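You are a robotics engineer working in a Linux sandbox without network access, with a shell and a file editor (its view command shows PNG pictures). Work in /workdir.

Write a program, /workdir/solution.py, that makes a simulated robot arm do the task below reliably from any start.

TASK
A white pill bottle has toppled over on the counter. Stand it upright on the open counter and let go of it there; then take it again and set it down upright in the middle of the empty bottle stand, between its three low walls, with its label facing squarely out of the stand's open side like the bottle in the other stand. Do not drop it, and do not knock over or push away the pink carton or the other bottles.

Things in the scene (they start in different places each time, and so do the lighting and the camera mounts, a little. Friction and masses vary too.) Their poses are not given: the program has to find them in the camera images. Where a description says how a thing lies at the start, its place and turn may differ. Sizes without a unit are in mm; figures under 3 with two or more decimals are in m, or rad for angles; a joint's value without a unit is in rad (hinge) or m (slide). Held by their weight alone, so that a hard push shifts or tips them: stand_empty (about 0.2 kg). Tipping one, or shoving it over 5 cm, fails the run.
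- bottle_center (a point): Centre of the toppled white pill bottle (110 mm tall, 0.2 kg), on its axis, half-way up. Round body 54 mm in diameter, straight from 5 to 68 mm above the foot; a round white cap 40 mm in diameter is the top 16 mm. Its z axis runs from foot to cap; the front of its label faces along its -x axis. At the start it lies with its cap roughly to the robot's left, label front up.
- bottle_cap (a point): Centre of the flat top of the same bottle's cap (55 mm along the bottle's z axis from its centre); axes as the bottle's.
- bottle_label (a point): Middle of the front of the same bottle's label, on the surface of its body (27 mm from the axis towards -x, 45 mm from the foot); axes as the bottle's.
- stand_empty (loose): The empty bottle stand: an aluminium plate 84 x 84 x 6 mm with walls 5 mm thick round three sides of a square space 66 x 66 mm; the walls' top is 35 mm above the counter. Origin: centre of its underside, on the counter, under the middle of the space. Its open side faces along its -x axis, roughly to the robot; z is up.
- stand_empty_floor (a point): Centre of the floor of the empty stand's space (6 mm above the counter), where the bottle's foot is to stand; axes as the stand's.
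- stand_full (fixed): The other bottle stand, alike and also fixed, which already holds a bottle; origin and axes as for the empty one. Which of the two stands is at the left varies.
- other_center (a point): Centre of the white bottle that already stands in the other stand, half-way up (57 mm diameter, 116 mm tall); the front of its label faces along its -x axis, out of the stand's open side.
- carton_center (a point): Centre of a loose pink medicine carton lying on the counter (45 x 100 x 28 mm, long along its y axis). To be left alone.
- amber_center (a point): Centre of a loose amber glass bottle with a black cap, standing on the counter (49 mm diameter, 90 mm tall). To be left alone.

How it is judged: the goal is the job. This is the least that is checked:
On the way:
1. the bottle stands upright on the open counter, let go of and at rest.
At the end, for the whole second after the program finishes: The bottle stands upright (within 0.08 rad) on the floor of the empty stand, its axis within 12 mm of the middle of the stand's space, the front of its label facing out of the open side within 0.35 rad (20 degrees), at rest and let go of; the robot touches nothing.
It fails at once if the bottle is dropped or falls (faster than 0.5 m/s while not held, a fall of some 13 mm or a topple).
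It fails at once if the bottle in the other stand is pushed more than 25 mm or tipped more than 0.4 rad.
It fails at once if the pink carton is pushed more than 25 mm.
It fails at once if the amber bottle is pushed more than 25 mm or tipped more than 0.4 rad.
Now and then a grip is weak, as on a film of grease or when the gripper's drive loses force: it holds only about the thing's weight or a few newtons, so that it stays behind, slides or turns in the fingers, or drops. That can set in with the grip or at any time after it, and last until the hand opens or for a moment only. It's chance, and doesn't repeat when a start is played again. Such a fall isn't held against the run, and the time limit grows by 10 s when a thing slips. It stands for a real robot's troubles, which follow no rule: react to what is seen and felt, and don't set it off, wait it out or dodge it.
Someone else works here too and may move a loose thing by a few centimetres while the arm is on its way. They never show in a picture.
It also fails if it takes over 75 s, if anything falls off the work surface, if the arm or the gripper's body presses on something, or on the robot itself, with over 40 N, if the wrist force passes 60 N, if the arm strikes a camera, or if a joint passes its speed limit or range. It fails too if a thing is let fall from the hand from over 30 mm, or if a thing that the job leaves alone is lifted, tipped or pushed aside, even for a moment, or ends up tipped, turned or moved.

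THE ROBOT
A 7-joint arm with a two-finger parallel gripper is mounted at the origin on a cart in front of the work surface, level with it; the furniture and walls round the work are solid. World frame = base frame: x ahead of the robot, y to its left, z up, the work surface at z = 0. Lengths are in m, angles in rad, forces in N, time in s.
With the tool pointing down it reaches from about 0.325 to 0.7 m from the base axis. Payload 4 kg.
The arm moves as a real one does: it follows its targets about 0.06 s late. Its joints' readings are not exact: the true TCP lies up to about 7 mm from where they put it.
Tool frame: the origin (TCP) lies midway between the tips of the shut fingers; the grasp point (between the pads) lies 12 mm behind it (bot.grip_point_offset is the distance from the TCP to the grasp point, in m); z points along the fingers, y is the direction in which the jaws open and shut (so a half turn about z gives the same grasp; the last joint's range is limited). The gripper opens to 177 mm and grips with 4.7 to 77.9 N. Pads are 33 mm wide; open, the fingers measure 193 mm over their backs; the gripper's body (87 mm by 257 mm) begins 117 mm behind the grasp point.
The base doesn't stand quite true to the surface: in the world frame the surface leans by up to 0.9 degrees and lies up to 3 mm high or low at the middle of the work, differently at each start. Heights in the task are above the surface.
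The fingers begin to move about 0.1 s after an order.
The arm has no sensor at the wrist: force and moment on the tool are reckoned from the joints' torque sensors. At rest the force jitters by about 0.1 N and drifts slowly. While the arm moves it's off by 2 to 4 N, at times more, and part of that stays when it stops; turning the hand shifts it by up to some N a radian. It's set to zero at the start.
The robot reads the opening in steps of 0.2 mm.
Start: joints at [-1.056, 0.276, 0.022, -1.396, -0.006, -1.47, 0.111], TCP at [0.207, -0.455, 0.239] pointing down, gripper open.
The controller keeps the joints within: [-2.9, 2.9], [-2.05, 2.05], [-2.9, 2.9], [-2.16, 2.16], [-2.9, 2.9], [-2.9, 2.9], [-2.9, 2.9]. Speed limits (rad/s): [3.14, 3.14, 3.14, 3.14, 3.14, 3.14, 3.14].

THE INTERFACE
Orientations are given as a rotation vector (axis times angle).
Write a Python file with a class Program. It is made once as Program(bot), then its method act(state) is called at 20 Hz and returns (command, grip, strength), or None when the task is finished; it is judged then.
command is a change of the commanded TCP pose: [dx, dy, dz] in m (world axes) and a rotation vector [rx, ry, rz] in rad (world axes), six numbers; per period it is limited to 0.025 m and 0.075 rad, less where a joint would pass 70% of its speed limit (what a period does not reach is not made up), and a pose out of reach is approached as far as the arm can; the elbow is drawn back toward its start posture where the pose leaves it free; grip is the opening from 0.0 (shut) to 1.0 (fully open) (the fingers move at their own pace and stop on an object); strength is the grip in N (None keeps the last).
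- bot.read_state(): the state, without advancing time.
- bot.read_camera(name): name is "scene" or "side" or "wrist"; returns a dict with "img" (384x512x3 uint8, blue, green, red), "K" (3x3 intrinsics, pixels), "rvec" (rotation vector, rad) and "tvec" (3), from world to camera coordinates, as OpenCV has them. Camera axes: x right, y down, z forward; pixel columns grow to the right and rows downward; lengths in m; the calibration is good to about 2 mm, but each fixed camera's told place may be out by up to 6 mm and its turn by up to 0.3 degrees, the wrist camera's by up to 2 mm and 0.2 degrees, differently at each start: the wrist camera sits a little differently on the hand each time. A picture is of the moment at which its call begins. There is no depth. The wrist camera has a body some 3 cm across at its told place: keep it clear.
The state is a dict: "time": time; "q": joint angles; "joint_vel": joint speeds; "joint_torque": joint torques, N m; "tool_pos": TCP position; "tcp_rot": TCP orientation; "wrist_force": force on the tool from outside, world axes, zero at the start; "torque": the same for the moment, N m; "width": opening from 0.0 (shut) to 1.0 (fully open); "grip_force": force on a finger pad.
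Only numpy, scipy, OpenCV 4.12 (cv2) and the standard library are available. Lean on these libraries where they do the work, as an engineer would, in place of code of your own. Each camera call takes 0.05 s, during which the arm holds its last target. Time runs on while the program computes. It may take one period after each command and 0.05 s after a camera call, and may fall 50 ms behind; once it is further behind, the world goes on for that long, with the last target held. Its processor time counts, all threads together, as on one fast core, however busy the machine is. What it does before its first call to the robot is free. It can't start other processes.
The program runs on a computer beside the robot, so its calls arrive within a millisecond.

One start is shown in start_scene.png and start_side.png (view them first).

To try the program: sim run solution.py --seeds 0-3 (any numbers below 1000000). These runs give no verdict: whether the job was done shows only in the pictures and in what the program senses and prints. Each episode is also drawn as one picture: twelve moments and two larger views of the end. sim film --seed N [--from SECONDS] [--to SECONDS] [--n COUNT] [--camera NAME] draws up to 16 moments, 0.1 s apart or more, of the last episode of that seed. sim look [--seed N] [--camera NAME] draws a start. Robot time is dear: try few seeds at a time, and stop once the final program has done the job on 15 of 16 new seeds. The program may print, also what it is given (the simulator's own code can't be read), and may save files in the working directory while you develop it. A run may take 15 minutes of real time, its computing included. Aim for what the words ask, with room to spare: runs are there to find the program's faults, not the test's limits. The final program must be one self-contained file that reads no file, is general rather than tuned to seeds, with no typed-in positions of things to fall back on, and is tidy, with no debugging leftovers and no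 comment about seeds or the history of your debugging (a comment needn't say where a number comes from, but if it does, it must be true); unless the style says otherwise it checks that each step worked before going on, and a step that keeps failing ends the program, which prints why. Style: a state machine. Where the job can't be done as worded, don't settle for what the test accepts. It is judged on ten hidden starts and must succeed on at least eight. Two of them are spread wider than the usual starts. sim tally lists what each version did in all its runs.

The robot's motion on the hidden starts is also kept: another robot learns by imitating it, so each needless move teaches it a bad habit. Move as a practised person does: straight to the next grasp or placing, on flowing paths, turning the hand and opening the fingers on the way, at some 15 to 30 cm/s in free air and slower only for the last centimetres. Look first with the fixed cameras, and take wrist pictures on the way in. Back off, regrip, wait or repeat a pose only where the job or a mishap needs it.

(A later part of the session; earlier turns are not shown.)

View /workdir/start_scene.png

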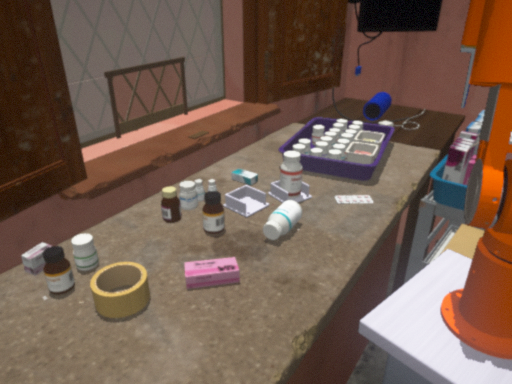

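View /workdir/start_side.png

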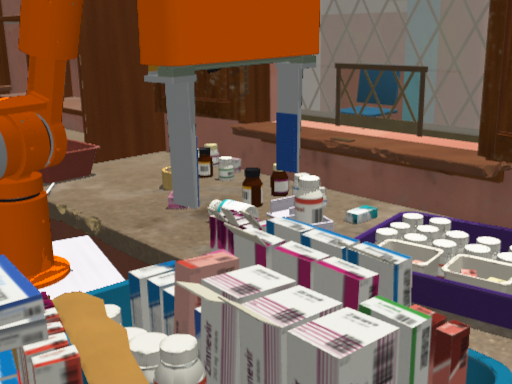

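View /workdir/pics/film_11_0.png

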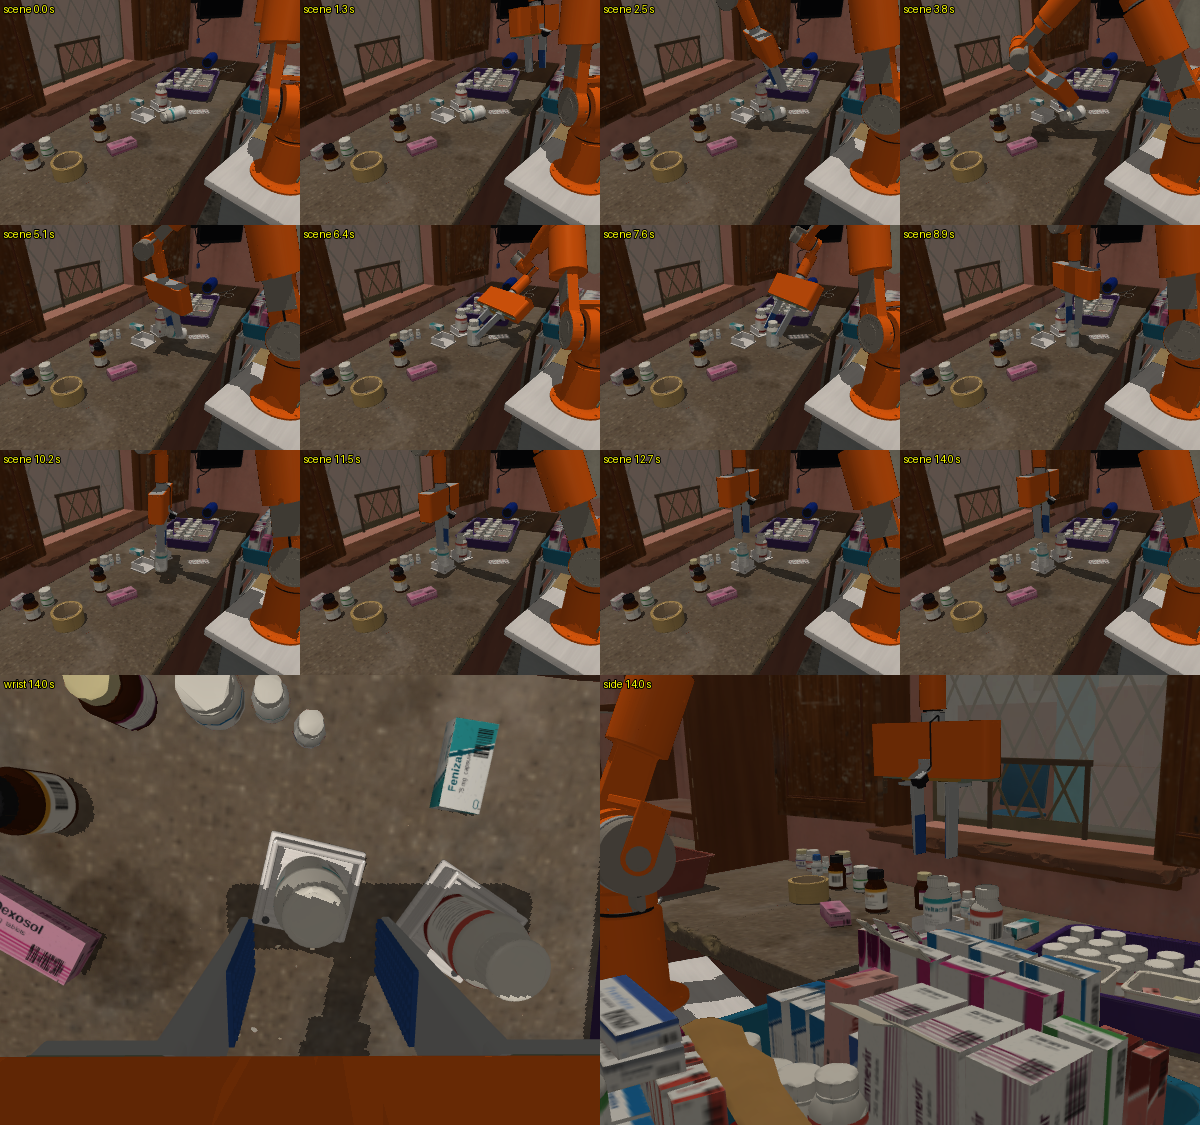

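View /workdir/m.png

```bash
cd /workdir; python3 an.py l -2 5.9 7.4; python3 an.py l -1 6.3 9.0
```

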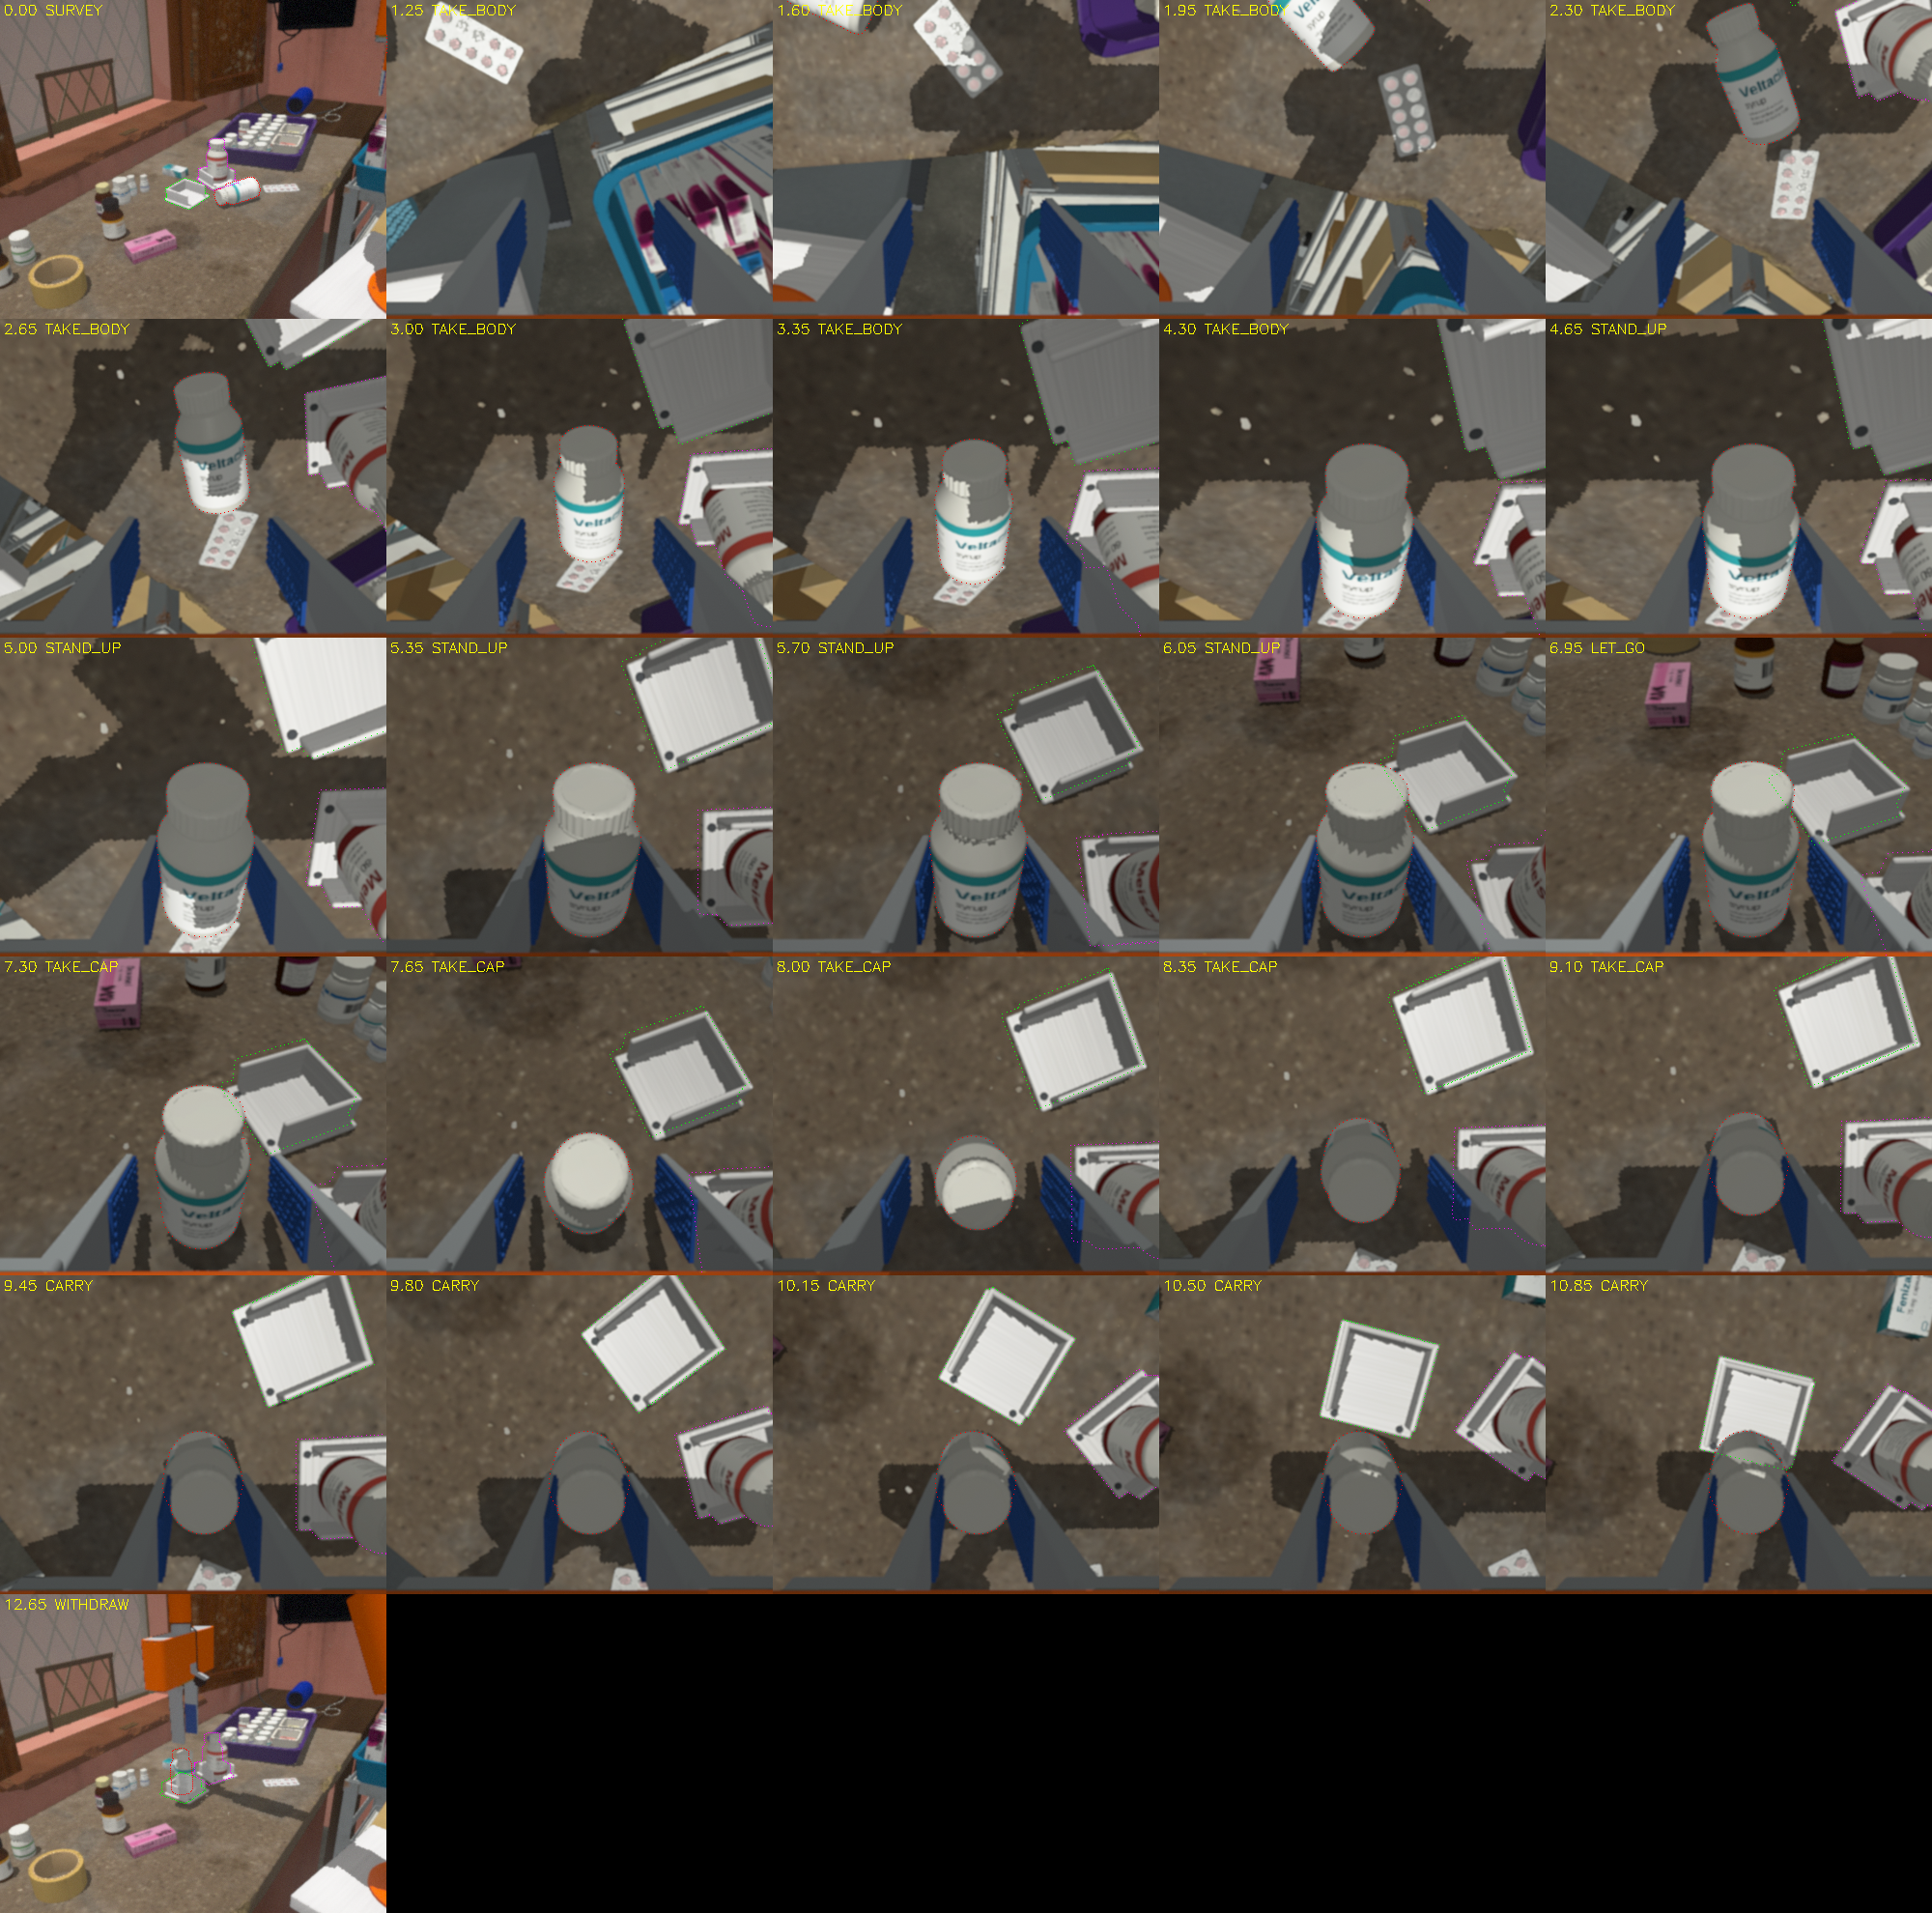

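```text
5.90 STAND_UP  [459.8 -49.5  68.   76.1  44.7] err [-0.1 -0.6  2.8] F [-8.9 -9.  -3.7] j [-4.1 -5.4 -0.5] w 52.1 g 35 cpu 1 q4,7 -1.80 -2.10 v 1.1
5.95 STAND_UP  [459.8 -49.5  66.4  76.1  48. ] err [-1.5 -4.7  1.4] F [-2.9 -3.8 -4.9] j [ 1.9  1.3 -1.7] w 52.1 g 35 cpu 0 q4,7 -1.79 -2.16 v 1.1
6.00 STAND_UP  [459.7 -49.5  64.8  76.1  50.8] err [-2.5 -8.2  0.5] F [-4.  -5.1 -5.8] j [ 1.1  1.2 -2.6] w 52.1 g 35 cpu 0 q4,7 -1.78 -2.21 v 0.9
6.05 STAND_UP  [459.7 -49.6  63.2  76.1  52.8] err [-2.8 -9.1 -0.5] F [-5.  -4.9 -5.8] j [-0.5  1.4 -2.3] w 52.1 g 35 cpu 15 q4,7 -1.77 -2.25 v 0.7
6.15 STAND_UP  [459.7 -49.6  61.6  76.1  54.2] err [-4.2 -9.1 -1.6] F [-6.7 -4.  -2. ] j [-0.3  2.7  1.8] w 52.1 g 35 cpu 1 q4,7 -1.76 -2.29 v 0.4
6.20 STAND_UP  [459.7 -49.6  60.1  76.1  54.9] err [-1.3 -4.7  0.7] F [-0.9 -4.4 -7.1] j [ 5.   1.  -3.3] w 52.1 g 35 cpu 0 q4,7 -1.75 -2.31 v 0.4
6.25 STAND_UP  [459.7 -49.6  58.6  76.1  55.2] err [-1.2 -2.9  0.7] F [-3.8 -2.  -6.4] j [-0.4  2.5 -2.1] w 52.1 g 35 cpu 0 q4,7 -1.74 -2.33 v 0.3
6.30 STAND_UP  [459.7 -49.6  57.1  76.1  55.2] err [-2.4 -5.2 -0.3] F [-4.9 -3.1 -6.4] j [-0.4  1.9 -1.1] w 52.1 g 35 cpu 0 q4,7 -1.74 -2.34 v 0.2
6.35 STAND_UP  [459.7 -49.6  55.6  76.1  55.2] err [-2.5 -7.  -0.4] F [-3.8 -6.9 -7.1] j [ 0.7 -2.4 -1.8] w 52.1 g 35 cpu 0 q4,7 -1.74 -2.34 v 0.1
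6.40 STAND_UP  [459.7 -49.6  54.1  76.1  55.2] err [-1.8 -5.1  0.7] F [-3.8 -4.6 -4.9] j [0.7 0.1 0.9] w 52.1 g 35 cpu 0 q4,7 -1.74 -2.34 v 0.1
6.45 STAND_UP  [459.7 -49.6  52.6  76.1  55.2] err [-1.5 -3.3  1.7] F [-4.6 -3.9 -5. ] j [-0.1  0.4  1.1] w 52.1 g 35 cpu 0 q4,7 -1.74 -2.35 v 0.1
6.50 STAND_UP  [459.7 -49.6  51.1  76.1  55.2] err [-1.4 -1.6  2.4] F [-5.  -4.5 -5.1] j [-0.6 -1.   1.3] w 52.1 g 35 cpu 0 q4,7 -1.74 -2.35 v 0.1
6.55 STAND_UP  [459.7 -49.6  49.6  76.1  55.2] err [-1.4 -0.9  3. ] F [-5.  -4.8 -5.3] j [-1.2 -1.   1.4] w 52.1 g 35 cpu 0 q4,7 -1.74 -2.35 v 0.1
6.60 STAND_UP  [459.7 -49.6  48.1  76.1  55.2] err [-1.3 -0.7  3. ] F [-4.4 -5.1 -4.9] j [-0.6 -1.2  1.5] w 52.1 g 35 cpu 0 q4,7 -1.74 -2.36 v 0.1
6.65 STAND_UP  [459.7 -49.6  46.6  76.1  55.2] err [-0.9 -0.6  3. ] F [-4.  -3.9 -5.3] j [0.2 0.3 0.4] w 52.1 g 35 cpu 0 q4,7 -1.74 -2.36 v 0.1
6.70 LET_GO    [459.7 -49.6  49.3  76.1  55.2] err [-0.6  0.1  0. ] F [-4.9 -4.2  2.5] j [-0.7  0.4  7.5] w 52.1 g 35 cpu 0 q4,7 -1.74 -2.37 v 0.1
6.75 LET_GO    [459.7 -49.6  49.3  76.1  55.2] err [-0.3  0.2  0. ] F [-5.3 -3.1  2.9] j [-0.6  1.5  8. ] w 52.1 g 35 cpu 0 q4,7 -1.74 -2.37 v 0.0
6.80 LET_GO    [459.7 -49.6  49.3  76.1  55.2] err [-0.2 -0.2  0.1] F [-6.9 -3.3  1.6] j [-2.1  1.4  6.6] w 52.1 g 35 cpu 1 q4,7 -1.74 -2.37 v 0.0
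6.85 LET_GO    [459.7 -49.6  49.3  76.1  55.2] err [-0.2 -0.3 -0.4] F [-3.5 -3.1 -5.4] j [ 1.2  1.6 -0.2] w 56.5 g 0 cpu 0 q4,7 -1.74 -2.37 v 0.0
6.90 LET_GO    [459.7 -49.6  49.3  76.1  55.2] err [-0.2 -0.2 -0.5] F [-4.6 -3.5 -2.9] j [0.1 1.  2.2] w 64.6 g 0 cpu 0 q4,7 -1.74 -2.37 v 0.0
6.95 TAKE_CAP  [459.7 -49.6  49.3  76.1  55.2] err [-0.3  0.1 -0.7] F [-5.7 -3.5 -3.2] j [-1.   0.6 -2. ] w 73.8 g 0 cpu 14 q4,7 -1.74 -2.37 v 0.0
7.05 TAKE_CAP  [459.7 -49.6  49.7  76.1  54.8] err [-0.3  0.9 -1.3] F [-5.2 -4.8 -4.3] j [-0.1 -1.2 -6.3] w 81.0 g 0 cpu 0 q4,7 -1.74 -2.37 v 0.0
7.10 TAKE_CAP  [459.7 -49.6  50.5  76.1  54. ] err [-0.5  1.3 -2.2] F [-6.  -2.9 -4.3] j [-0.9  0.3 -6.3] w 81.7 g 0 cpu 0 q4,7 -1.74 -2.36 v 0.1
7.15 TAKE_CAP  [459.7 -49.5  51.9  76.1  52.5] err [ 0.1  0.1 -3.4] F [-4.9 -4.5 -3.6] j [ 0.1 -1.3 -3. ] w 81.9 g 0 cpu 0 q4,7 -1.74 -2.36 v 0.2
7.20 TAKE_CAP  [459.7 -49.5  54.1  76.1  50.3] err [ 0.4 -2.7 -5.1] F [-3.7 -4.1 -5.5] j [ 1.4 -0.8 -2.5] w 81.9 g 0 cpu 0 q4,7 -1.74 -2.35 v 0.3
7.25 TAKE_CAP  [459.8 -49.4  56.9  76.1  47.4] err [ 0.1 -3.4 -6.9] F [-3.7 -6.5 -7.9] j [ 1.2 -3.  -4.2] w 82.1 g 0 cpu 0 q4,7 -1.75 -2.33 v 0.5
7.30 TAKE_CAP  [459.8 -49.3  60.2  76.1  44. ] err [ 0.1 -3.4 -7.9] F [-4.  -8.1 -6.2] j [ 1.5 -4.5 -2.4] w 82.1 g 0 cpu 18 q4,7 -1.75 -2.31 v 0.7
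7.40 TAKE_CAP  [459.9 -49.2  63.8  76.1  40.3] err [ 4.2  3.6 -4.6] F [ 2.2 -4.1 -5.5] j [ 7.6 -0.1 -1.6] w 82.1 g 0 cpu 0 q4,7 -1.76 -2.27 v 0.7
6.33 STAND_UP  [442.6  31.9 105.7  84.6  24.5] err [0.7 2.  0.5] F [-2.3  8.  -2.4] j [ 0.1  1.8 -0.1] w 52.1 g 35 cpu 0 q4,7 -1.82 -1.75 v 1.3
6.38 STAND_UP  [441.8  32.6 106.   83.1  27.9] err [ 1.5 -1.3  1. ] F [-3.1  2.8 -3.2] j [-1.3 -3.1 -0.9] w 52.1 g 35 cpu 1 q4,7 -1.82 -1.81 v 1.3
6.42 STAND_UP  [441.1  33.3 106.1  81.5  31.3] err [ 3.1 -3.2  1.9] F [-0.2  6.6 -2.1] j [ 1.6  1.7 -0.1] w 52.1 g 35 cpu 0 q4,7 -1.82 -1.87 v 1.3
6.47 STAND_UP  [440.3  34.  106.   80.   34.7] err [ 3.4 -4.6  2.2] F [ 1.9  3.8 -3.6] j [ 3.7 -1.3 -1.1] w 52.1 g 35 cpu 13 q4,7 -1.83 -1.92 v 1.2
6.58 STAND_UP  [439.6  34.6 105.7  78.5  38.1] err [ 2.1 -9.7  1.4] F [-1.2  2.2 -0. ] j [ 1.  -3.3  2.6] w 52.1 g 35 cpu 0 q4,7 -1.84 -1.99 v 1.0
6.62 PUT_DOWN  [439.6  34.6 105.7  78.5  38.1] err [3.8 0.2 3.6] F [ 6.3 14.6  1.9] j [ 8.7 10.5  4.5] w 52.1 g 35 cpu 0 q4,7 -1.85 -2.04 v 1.4
6.67 PUT_DOWN  [439.6  34.6 105.7  78.5  38. ] err [ 1.2 -2.3  1.7] F [-1.7  9.9 -2.1] j [0.2 4.2 0.6] w 52.1 g 35 cpu 18 q4,7 -1.86 -2.08 v 0.4
6.78 PUT_DOWN  [439.6  34.6 105.3  78.5  37.7] err [ 0.6 -7.2  0.9] F [-1.6  5.4 -0.7] j [-0.3  0.2  2.1] w 52.1 g 35 cpu 0 q4,7 -1.87 -2.09 v 0.1
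6.83 PUT_DOWN  [439.6  34.6 104.5  78.5  36.9] err [ 0.9 -4.7  2. ] F [-1.3  5.5 -2.5] j [-0.6  2.2  0.1] w 52.1 g 35 cpu 0 q4,7 -1.87 -2.09 v 0.1
6.88 PUT_DOWN  [439.6  34.6 103.   78.5  35.4] err [ 0.3 -2.8  2.9] F [-0.9  4.8 -1.4] j [-1.7 -0.4 -0.4] w 52.1 g 35 cpu 0 q4,7 -1.87 -2.09 v 0.2
6.92 PUT_DOWN  [439.6  34.6 100.7  78.5  33.2] err [-0.5 -3.2  3.2] F [ 1.1  5.3 -2.5] j [ 0.7 -1.6 -1.4] w 52.1 g 35 cpu 0 q4,7 -1.87 -2.07 v 0.4
6.97 PUT_DOWN  [439.6  34.6  97.7  78.5  30.3] err [-0.8 -4.6  3.8] F [-0.5  2.8 -1.7] j [ 0.9 -4.8 -1.3] w 52.1 g 35 cpu 0 q4,7 -1.87 -2.04 v 0.7
7.03 PUT_DOWN  [439.6  34.6  94.2  78.5  26.9] err [-0.9 -3.7  5. ] F [-1.   3.3 -1.5] j [ 0.5 -4.4 -0.1] w 52.1 g 35 cpu 15 q4,7 -1.88 -2.00 v 1.1
7.12 PUT_DOWN  [439.6  34.6  90.4  78.5  23.2] err [-0.3  5.3  7.5] F [-1.6  7.4  1.3] j [-0.2  1.9  3. ] w 52.1 g 35 cpu 0 q4,7 -1.88 -1.93 v 1.3
7.17 PUT_DOWN  [439.6  34.6  86.6  78.5  19.5] err [-1.6 -3.4  5.8] F [-4.6 -3.  -3.1] j [-3.5 -8.3 -1.1] w 52.1 g 35 cpu 0 q4,7 -1.89 -1.86 v 1.7
7.22 PUT_DOWN  [439.6  34.6  82.8  78.5  15.8] err [-1.3 -4.8  6.3] F [-0.8  3.  -1.9] j [-0.1 -2.1  0.2] w 52.1 g 35 cpu 0 q4,7 -1.89 -1.78 v 1.8
7.28 PUT_DOWN  [439.6  34.6  78.9  78.5  12. ] err [-1.2 -2.1  7. ] F [-0.5  5.  -0.7] j [0.2 1.  0.9] w 52.1 g 35 cpu 0 q4,7 -1.90 -1.68 v 1.9
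7.33 PUT_DOWN  [439.6  34.6  75.1  78.5   8.3] err [-1.1  0.5  7.2] F [-2.1  4.4 -0.9] j [-1.3  0.1  0.7] w 52.1 g 35 cpu 0 q4,7 -1.90 -1.59 v 2.0
7.38 PUT_DOWN  [439.6  34.6  71.3  78.5   4.6] err [-1.2  3.2  7.5] F [ 0.   3.6 -2.1] j [ 1.3  0.5 -0.6] w 52.1 g 35 cpu 14 q4,7 -1.90 -1.49 v 1.9
7.47 PUT_DOWN  [439.6  34.6  67.4  78.5   0.9] err [-2.2  5.2  8.4] F [-3.8  7.9  0.2] j [-2.4  4.8  1.9] w 52.1 g 35 cpu 0 q4,7 -1.91 -1.38 v 1.5
7.53 PUT_DOWN  [439.6  34.6  63.6  78.5  -2.9] err [-2.7 -5.2  9. ] F [-6.2 -4.5  0.1] j [-5.  -8.5  1.3] w 52.1 g 35 cpu 0 q4,7 -1.91 -1.28 v 1.6
7.58 PUT_DOWN  [439.6  34.6  59.8  78.5  -6.6] err [-1.9 -3.3  8.6] F [-1.   4.  -0.5] j [0.4 0.3 0.9] w 52.1 g 35 cpu 1 q4,7 -1.90 -1.19 v 1.7
7.62 PUT_DOWN  [439.6  34.6  55.9  78.5 -10.3] err [-2.2  0.7  7.8] F [ 0.8  3.1 -3.1] j [ 1.4 -0.8 -1.7] w 52.1 g 35 cpu 0 q4,7 -1.90 -1.10 v 1.9
7.67 PUT_DOWN  [439.6  34.6  52.1  78.5 -14. ] err [-2.7  4.4  7.3] F [-2.   9.6 -1.9] j [-0.7  4.9 -1.1] w 52.1 g 35 cpu 0 q4,7 -1.89 -1.01 v 1.5
7.72 PUT_DOWN  [439.6  34.6  48.3  78.5 -17.7] err [-2.6  4.7  7.2] F [ 0.5  5.7 -1.6] j [ 3.4  1.8 -1.1] w 52.1 g 35 cpu 20 q4,7 -1.88 -0.94 v 1.4
7.83 PUT_DOWN  [439.6  34.6  44.7  78.5 -21.2] err [-3.3  5.7  5.7] F [-5.1  7.8 -0.1] j [-2.7  4.1  0.1] w 52.1 g 35 cpu 0 q4,7 -1.87 -0.85 v 1.0
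7.88 PUT_DOWN  [439.6  34.6  41.3  78.5 -24.2] err [-2.1 -2.4  7.7] F [ 1.2  0.4 -2.7] j [ 3.6 -3.2 -2.5] w 52.1 g 35 cpu 0 q4,7 -1.86 -0.80 v 1.3
7.92 PUT_DOWN  [439.6  34.6  38.3  78.5 -26.6] err [-2.6 -2.9  6.9] F [-2.   2.9 -2.9] j [-0.5 -0.7 -1.7] w 52.1 g 35 cpu 0 q4,7 -1.84 -0.74 v 0.9
7.97 PUT_DOWN  [439.6  34.6  35.7  78.5 -28.2] err [-2.6  3.1  4.3] F [ 1.8  8.2 -4.9] j [ 2.1  3.4 -3.2] w 52.1 g 35 cpu 0 q4,7 -1.82 -0.70 v 0.8
8.03 PUT_DOWN  [439.6  34.6  33.6  78.5 -29.2] err [-2.6  7.1  2.4] F [-1.1  9.9 -5.3] j [-0.3  3.1 -3.5] w 52.1 g 35 cpu 0 q4,7 -1.81 -0.67 v 0.5
8.07 PUT_DOWN  [439.6  34.6  31.9  78.5 -29.6] err [-2.7  6.3  1.6] F [-0.8 10.1 -3.7] j [-0.   3.3 -1.9] w 52.1 g 35 cpu 16 q4,7 -1.80 -0.65 v 0.4
8.18 PUT_DOWN  [439.6  34.6  30.3  78.5 -29.7] err [-2.8  4.7  1.2] F [-0.7  7.1 -2.1] j [ 0.   2.8 -0. ] w 52.1 g 35 cpu 0 q4,7 -1.80 -0.63 v 0.1
8.22 PUT_DOWN  [439.6  34.6  28.8  78.5 -29.7] err [-1.6  2.7  2.4] F [ 0.1  8.4 -5.5] j [ 0.6  3.1 -2.7] w 52.1 g 35 cpu 0 q4,7 -1.79 -0.63 v 0.1
8.28 PUT_DOWN  [439.6  34.6  27.3  78.5 -29.7] err [-1.9  1.5  2.7] F [-2.6  5.6 -4.2] j [-2.6  0.  -0.3] w 52.1 g 35 cpu 1 q4,7 -1.79 -0.63 v 0.1
8.32 PUT_DOWN  [439.6  34.6  25.8  78.5 -29.7] err [-2.1  0.7  3.1] F [-0.9  6.  -3.6] j [-0.  -3.1  0.7] w 52.1 g 35 cpu 0 q4,7 -1.79 -0.62 v 0.1
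8.38 RELOCATE  [439.6  34.6  25.8  78.5 -29.7] err [-1.4 -0.1  2.3] F [-2.1  7.3  4.1] j [-1.4 -1.8  8.4] w 52.1 g 35 cpu 0 q4,7 -1.79 -0.62 v 0.1
8.43 RELOCATE  [439.6  34.6  25.8  78.5 -29.7] err [-0.8 -1.   2.1] F [-2.4  9.7  6.4] j [-1.6  0.5 10.9] w 52.1 g 35 cpu 0 q4,7 -1.79 -0.62 v 0.0
8.47 RELOCATE  [439.6  34.6  25.8  78.5 -29.7] err [-0.7 -1.4  2.1] F [-2.2  9.9  6.4] j [-1.4  2.2 10.3] w 52.1 g 35 cpu 0 q4,7 -1.79 -0.62 v 0.0
8.53 RELOCATE  [439.6  34.6  25.8  78.5 -29.7] err [ 0.1 -1.   1. ] F [-0.2  7.6 -3.2] j [0.6 1.1 0.7] w 56.5 g 0 cpu 0 q4,7 -1.79 -0.62 v 0.1
8.57 RELOCATE  [439.6  34.6  25.8  78.5 -29.7] err [ 0.  -1.   0.7] F [-2.1  6.6 -2.2] j [-0.6 -0.   1.7] w 64.6 g 0 cpu 0 q4,7 -1.79 -0.62 v 0.0
8.62 RELOCATE  [439.6  34.6  25.8  78.5 -29.7] err [-0.2 -1.   0.4] F [-2.4  8.  -1.3] j [-0.2  1.3 -1.6] w 72.7 g 0 cpu 13 q4,7 -1.79 -0.62 v 0.0
8.72 RELOCATE  [439.6  34.6  25.8  78.5 -29.7] err [-0.4 -0.9  0. ] F [-2.1  7.2 -2. ] j [ 0.1 -1.3 -7.2] w 77.3 g 0 cpu 0 q4,7 -1.79 -0.62 v 0.0
8.78 TAKE_BODY [439.6  34.6  25.8  78.5 -29.8] err [-0.6 -0.9 -0.2] F [-1.8  7.8 -2. ] j [ 0.4 -0.8 -7.2] w 77.8 g 0 cpu 18 q4,7 -1.79 -0.62 v 0.0
8.88 TAKE_BODY [439.6  34.6  26.   78.5 -30.1] err [-0.7 -0.9 -0.5] F [-2.6  7.2 -0.7] j [-0.4 -1.5 -2.8] w 78.0 g 0 cpu 0 q4,7 -1.79 -0.62 v 0.0
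8.93 TAKE_BODY [439.5  34.6  26.3  78.4 -30.7] err [-0.3 -0.7 -0.9] F [-2.3  6.8 -1. ] j [-0.2 -1.   0.8] w 78.0 g 0 cpu 1 q4,7 -1.79 -0.62 v 0.0
8.97 TAKE_BODY [439.4  34.6  26.7  78.4 -31.6] err [ 0.2 -0.4 -1.6] F [-2.1  8.1 -2.5] j [ 0.   0.7 -0.3] w 79.3 g 0 cpu 0 q4,7 -1.79 -0.62 v 0.1
```

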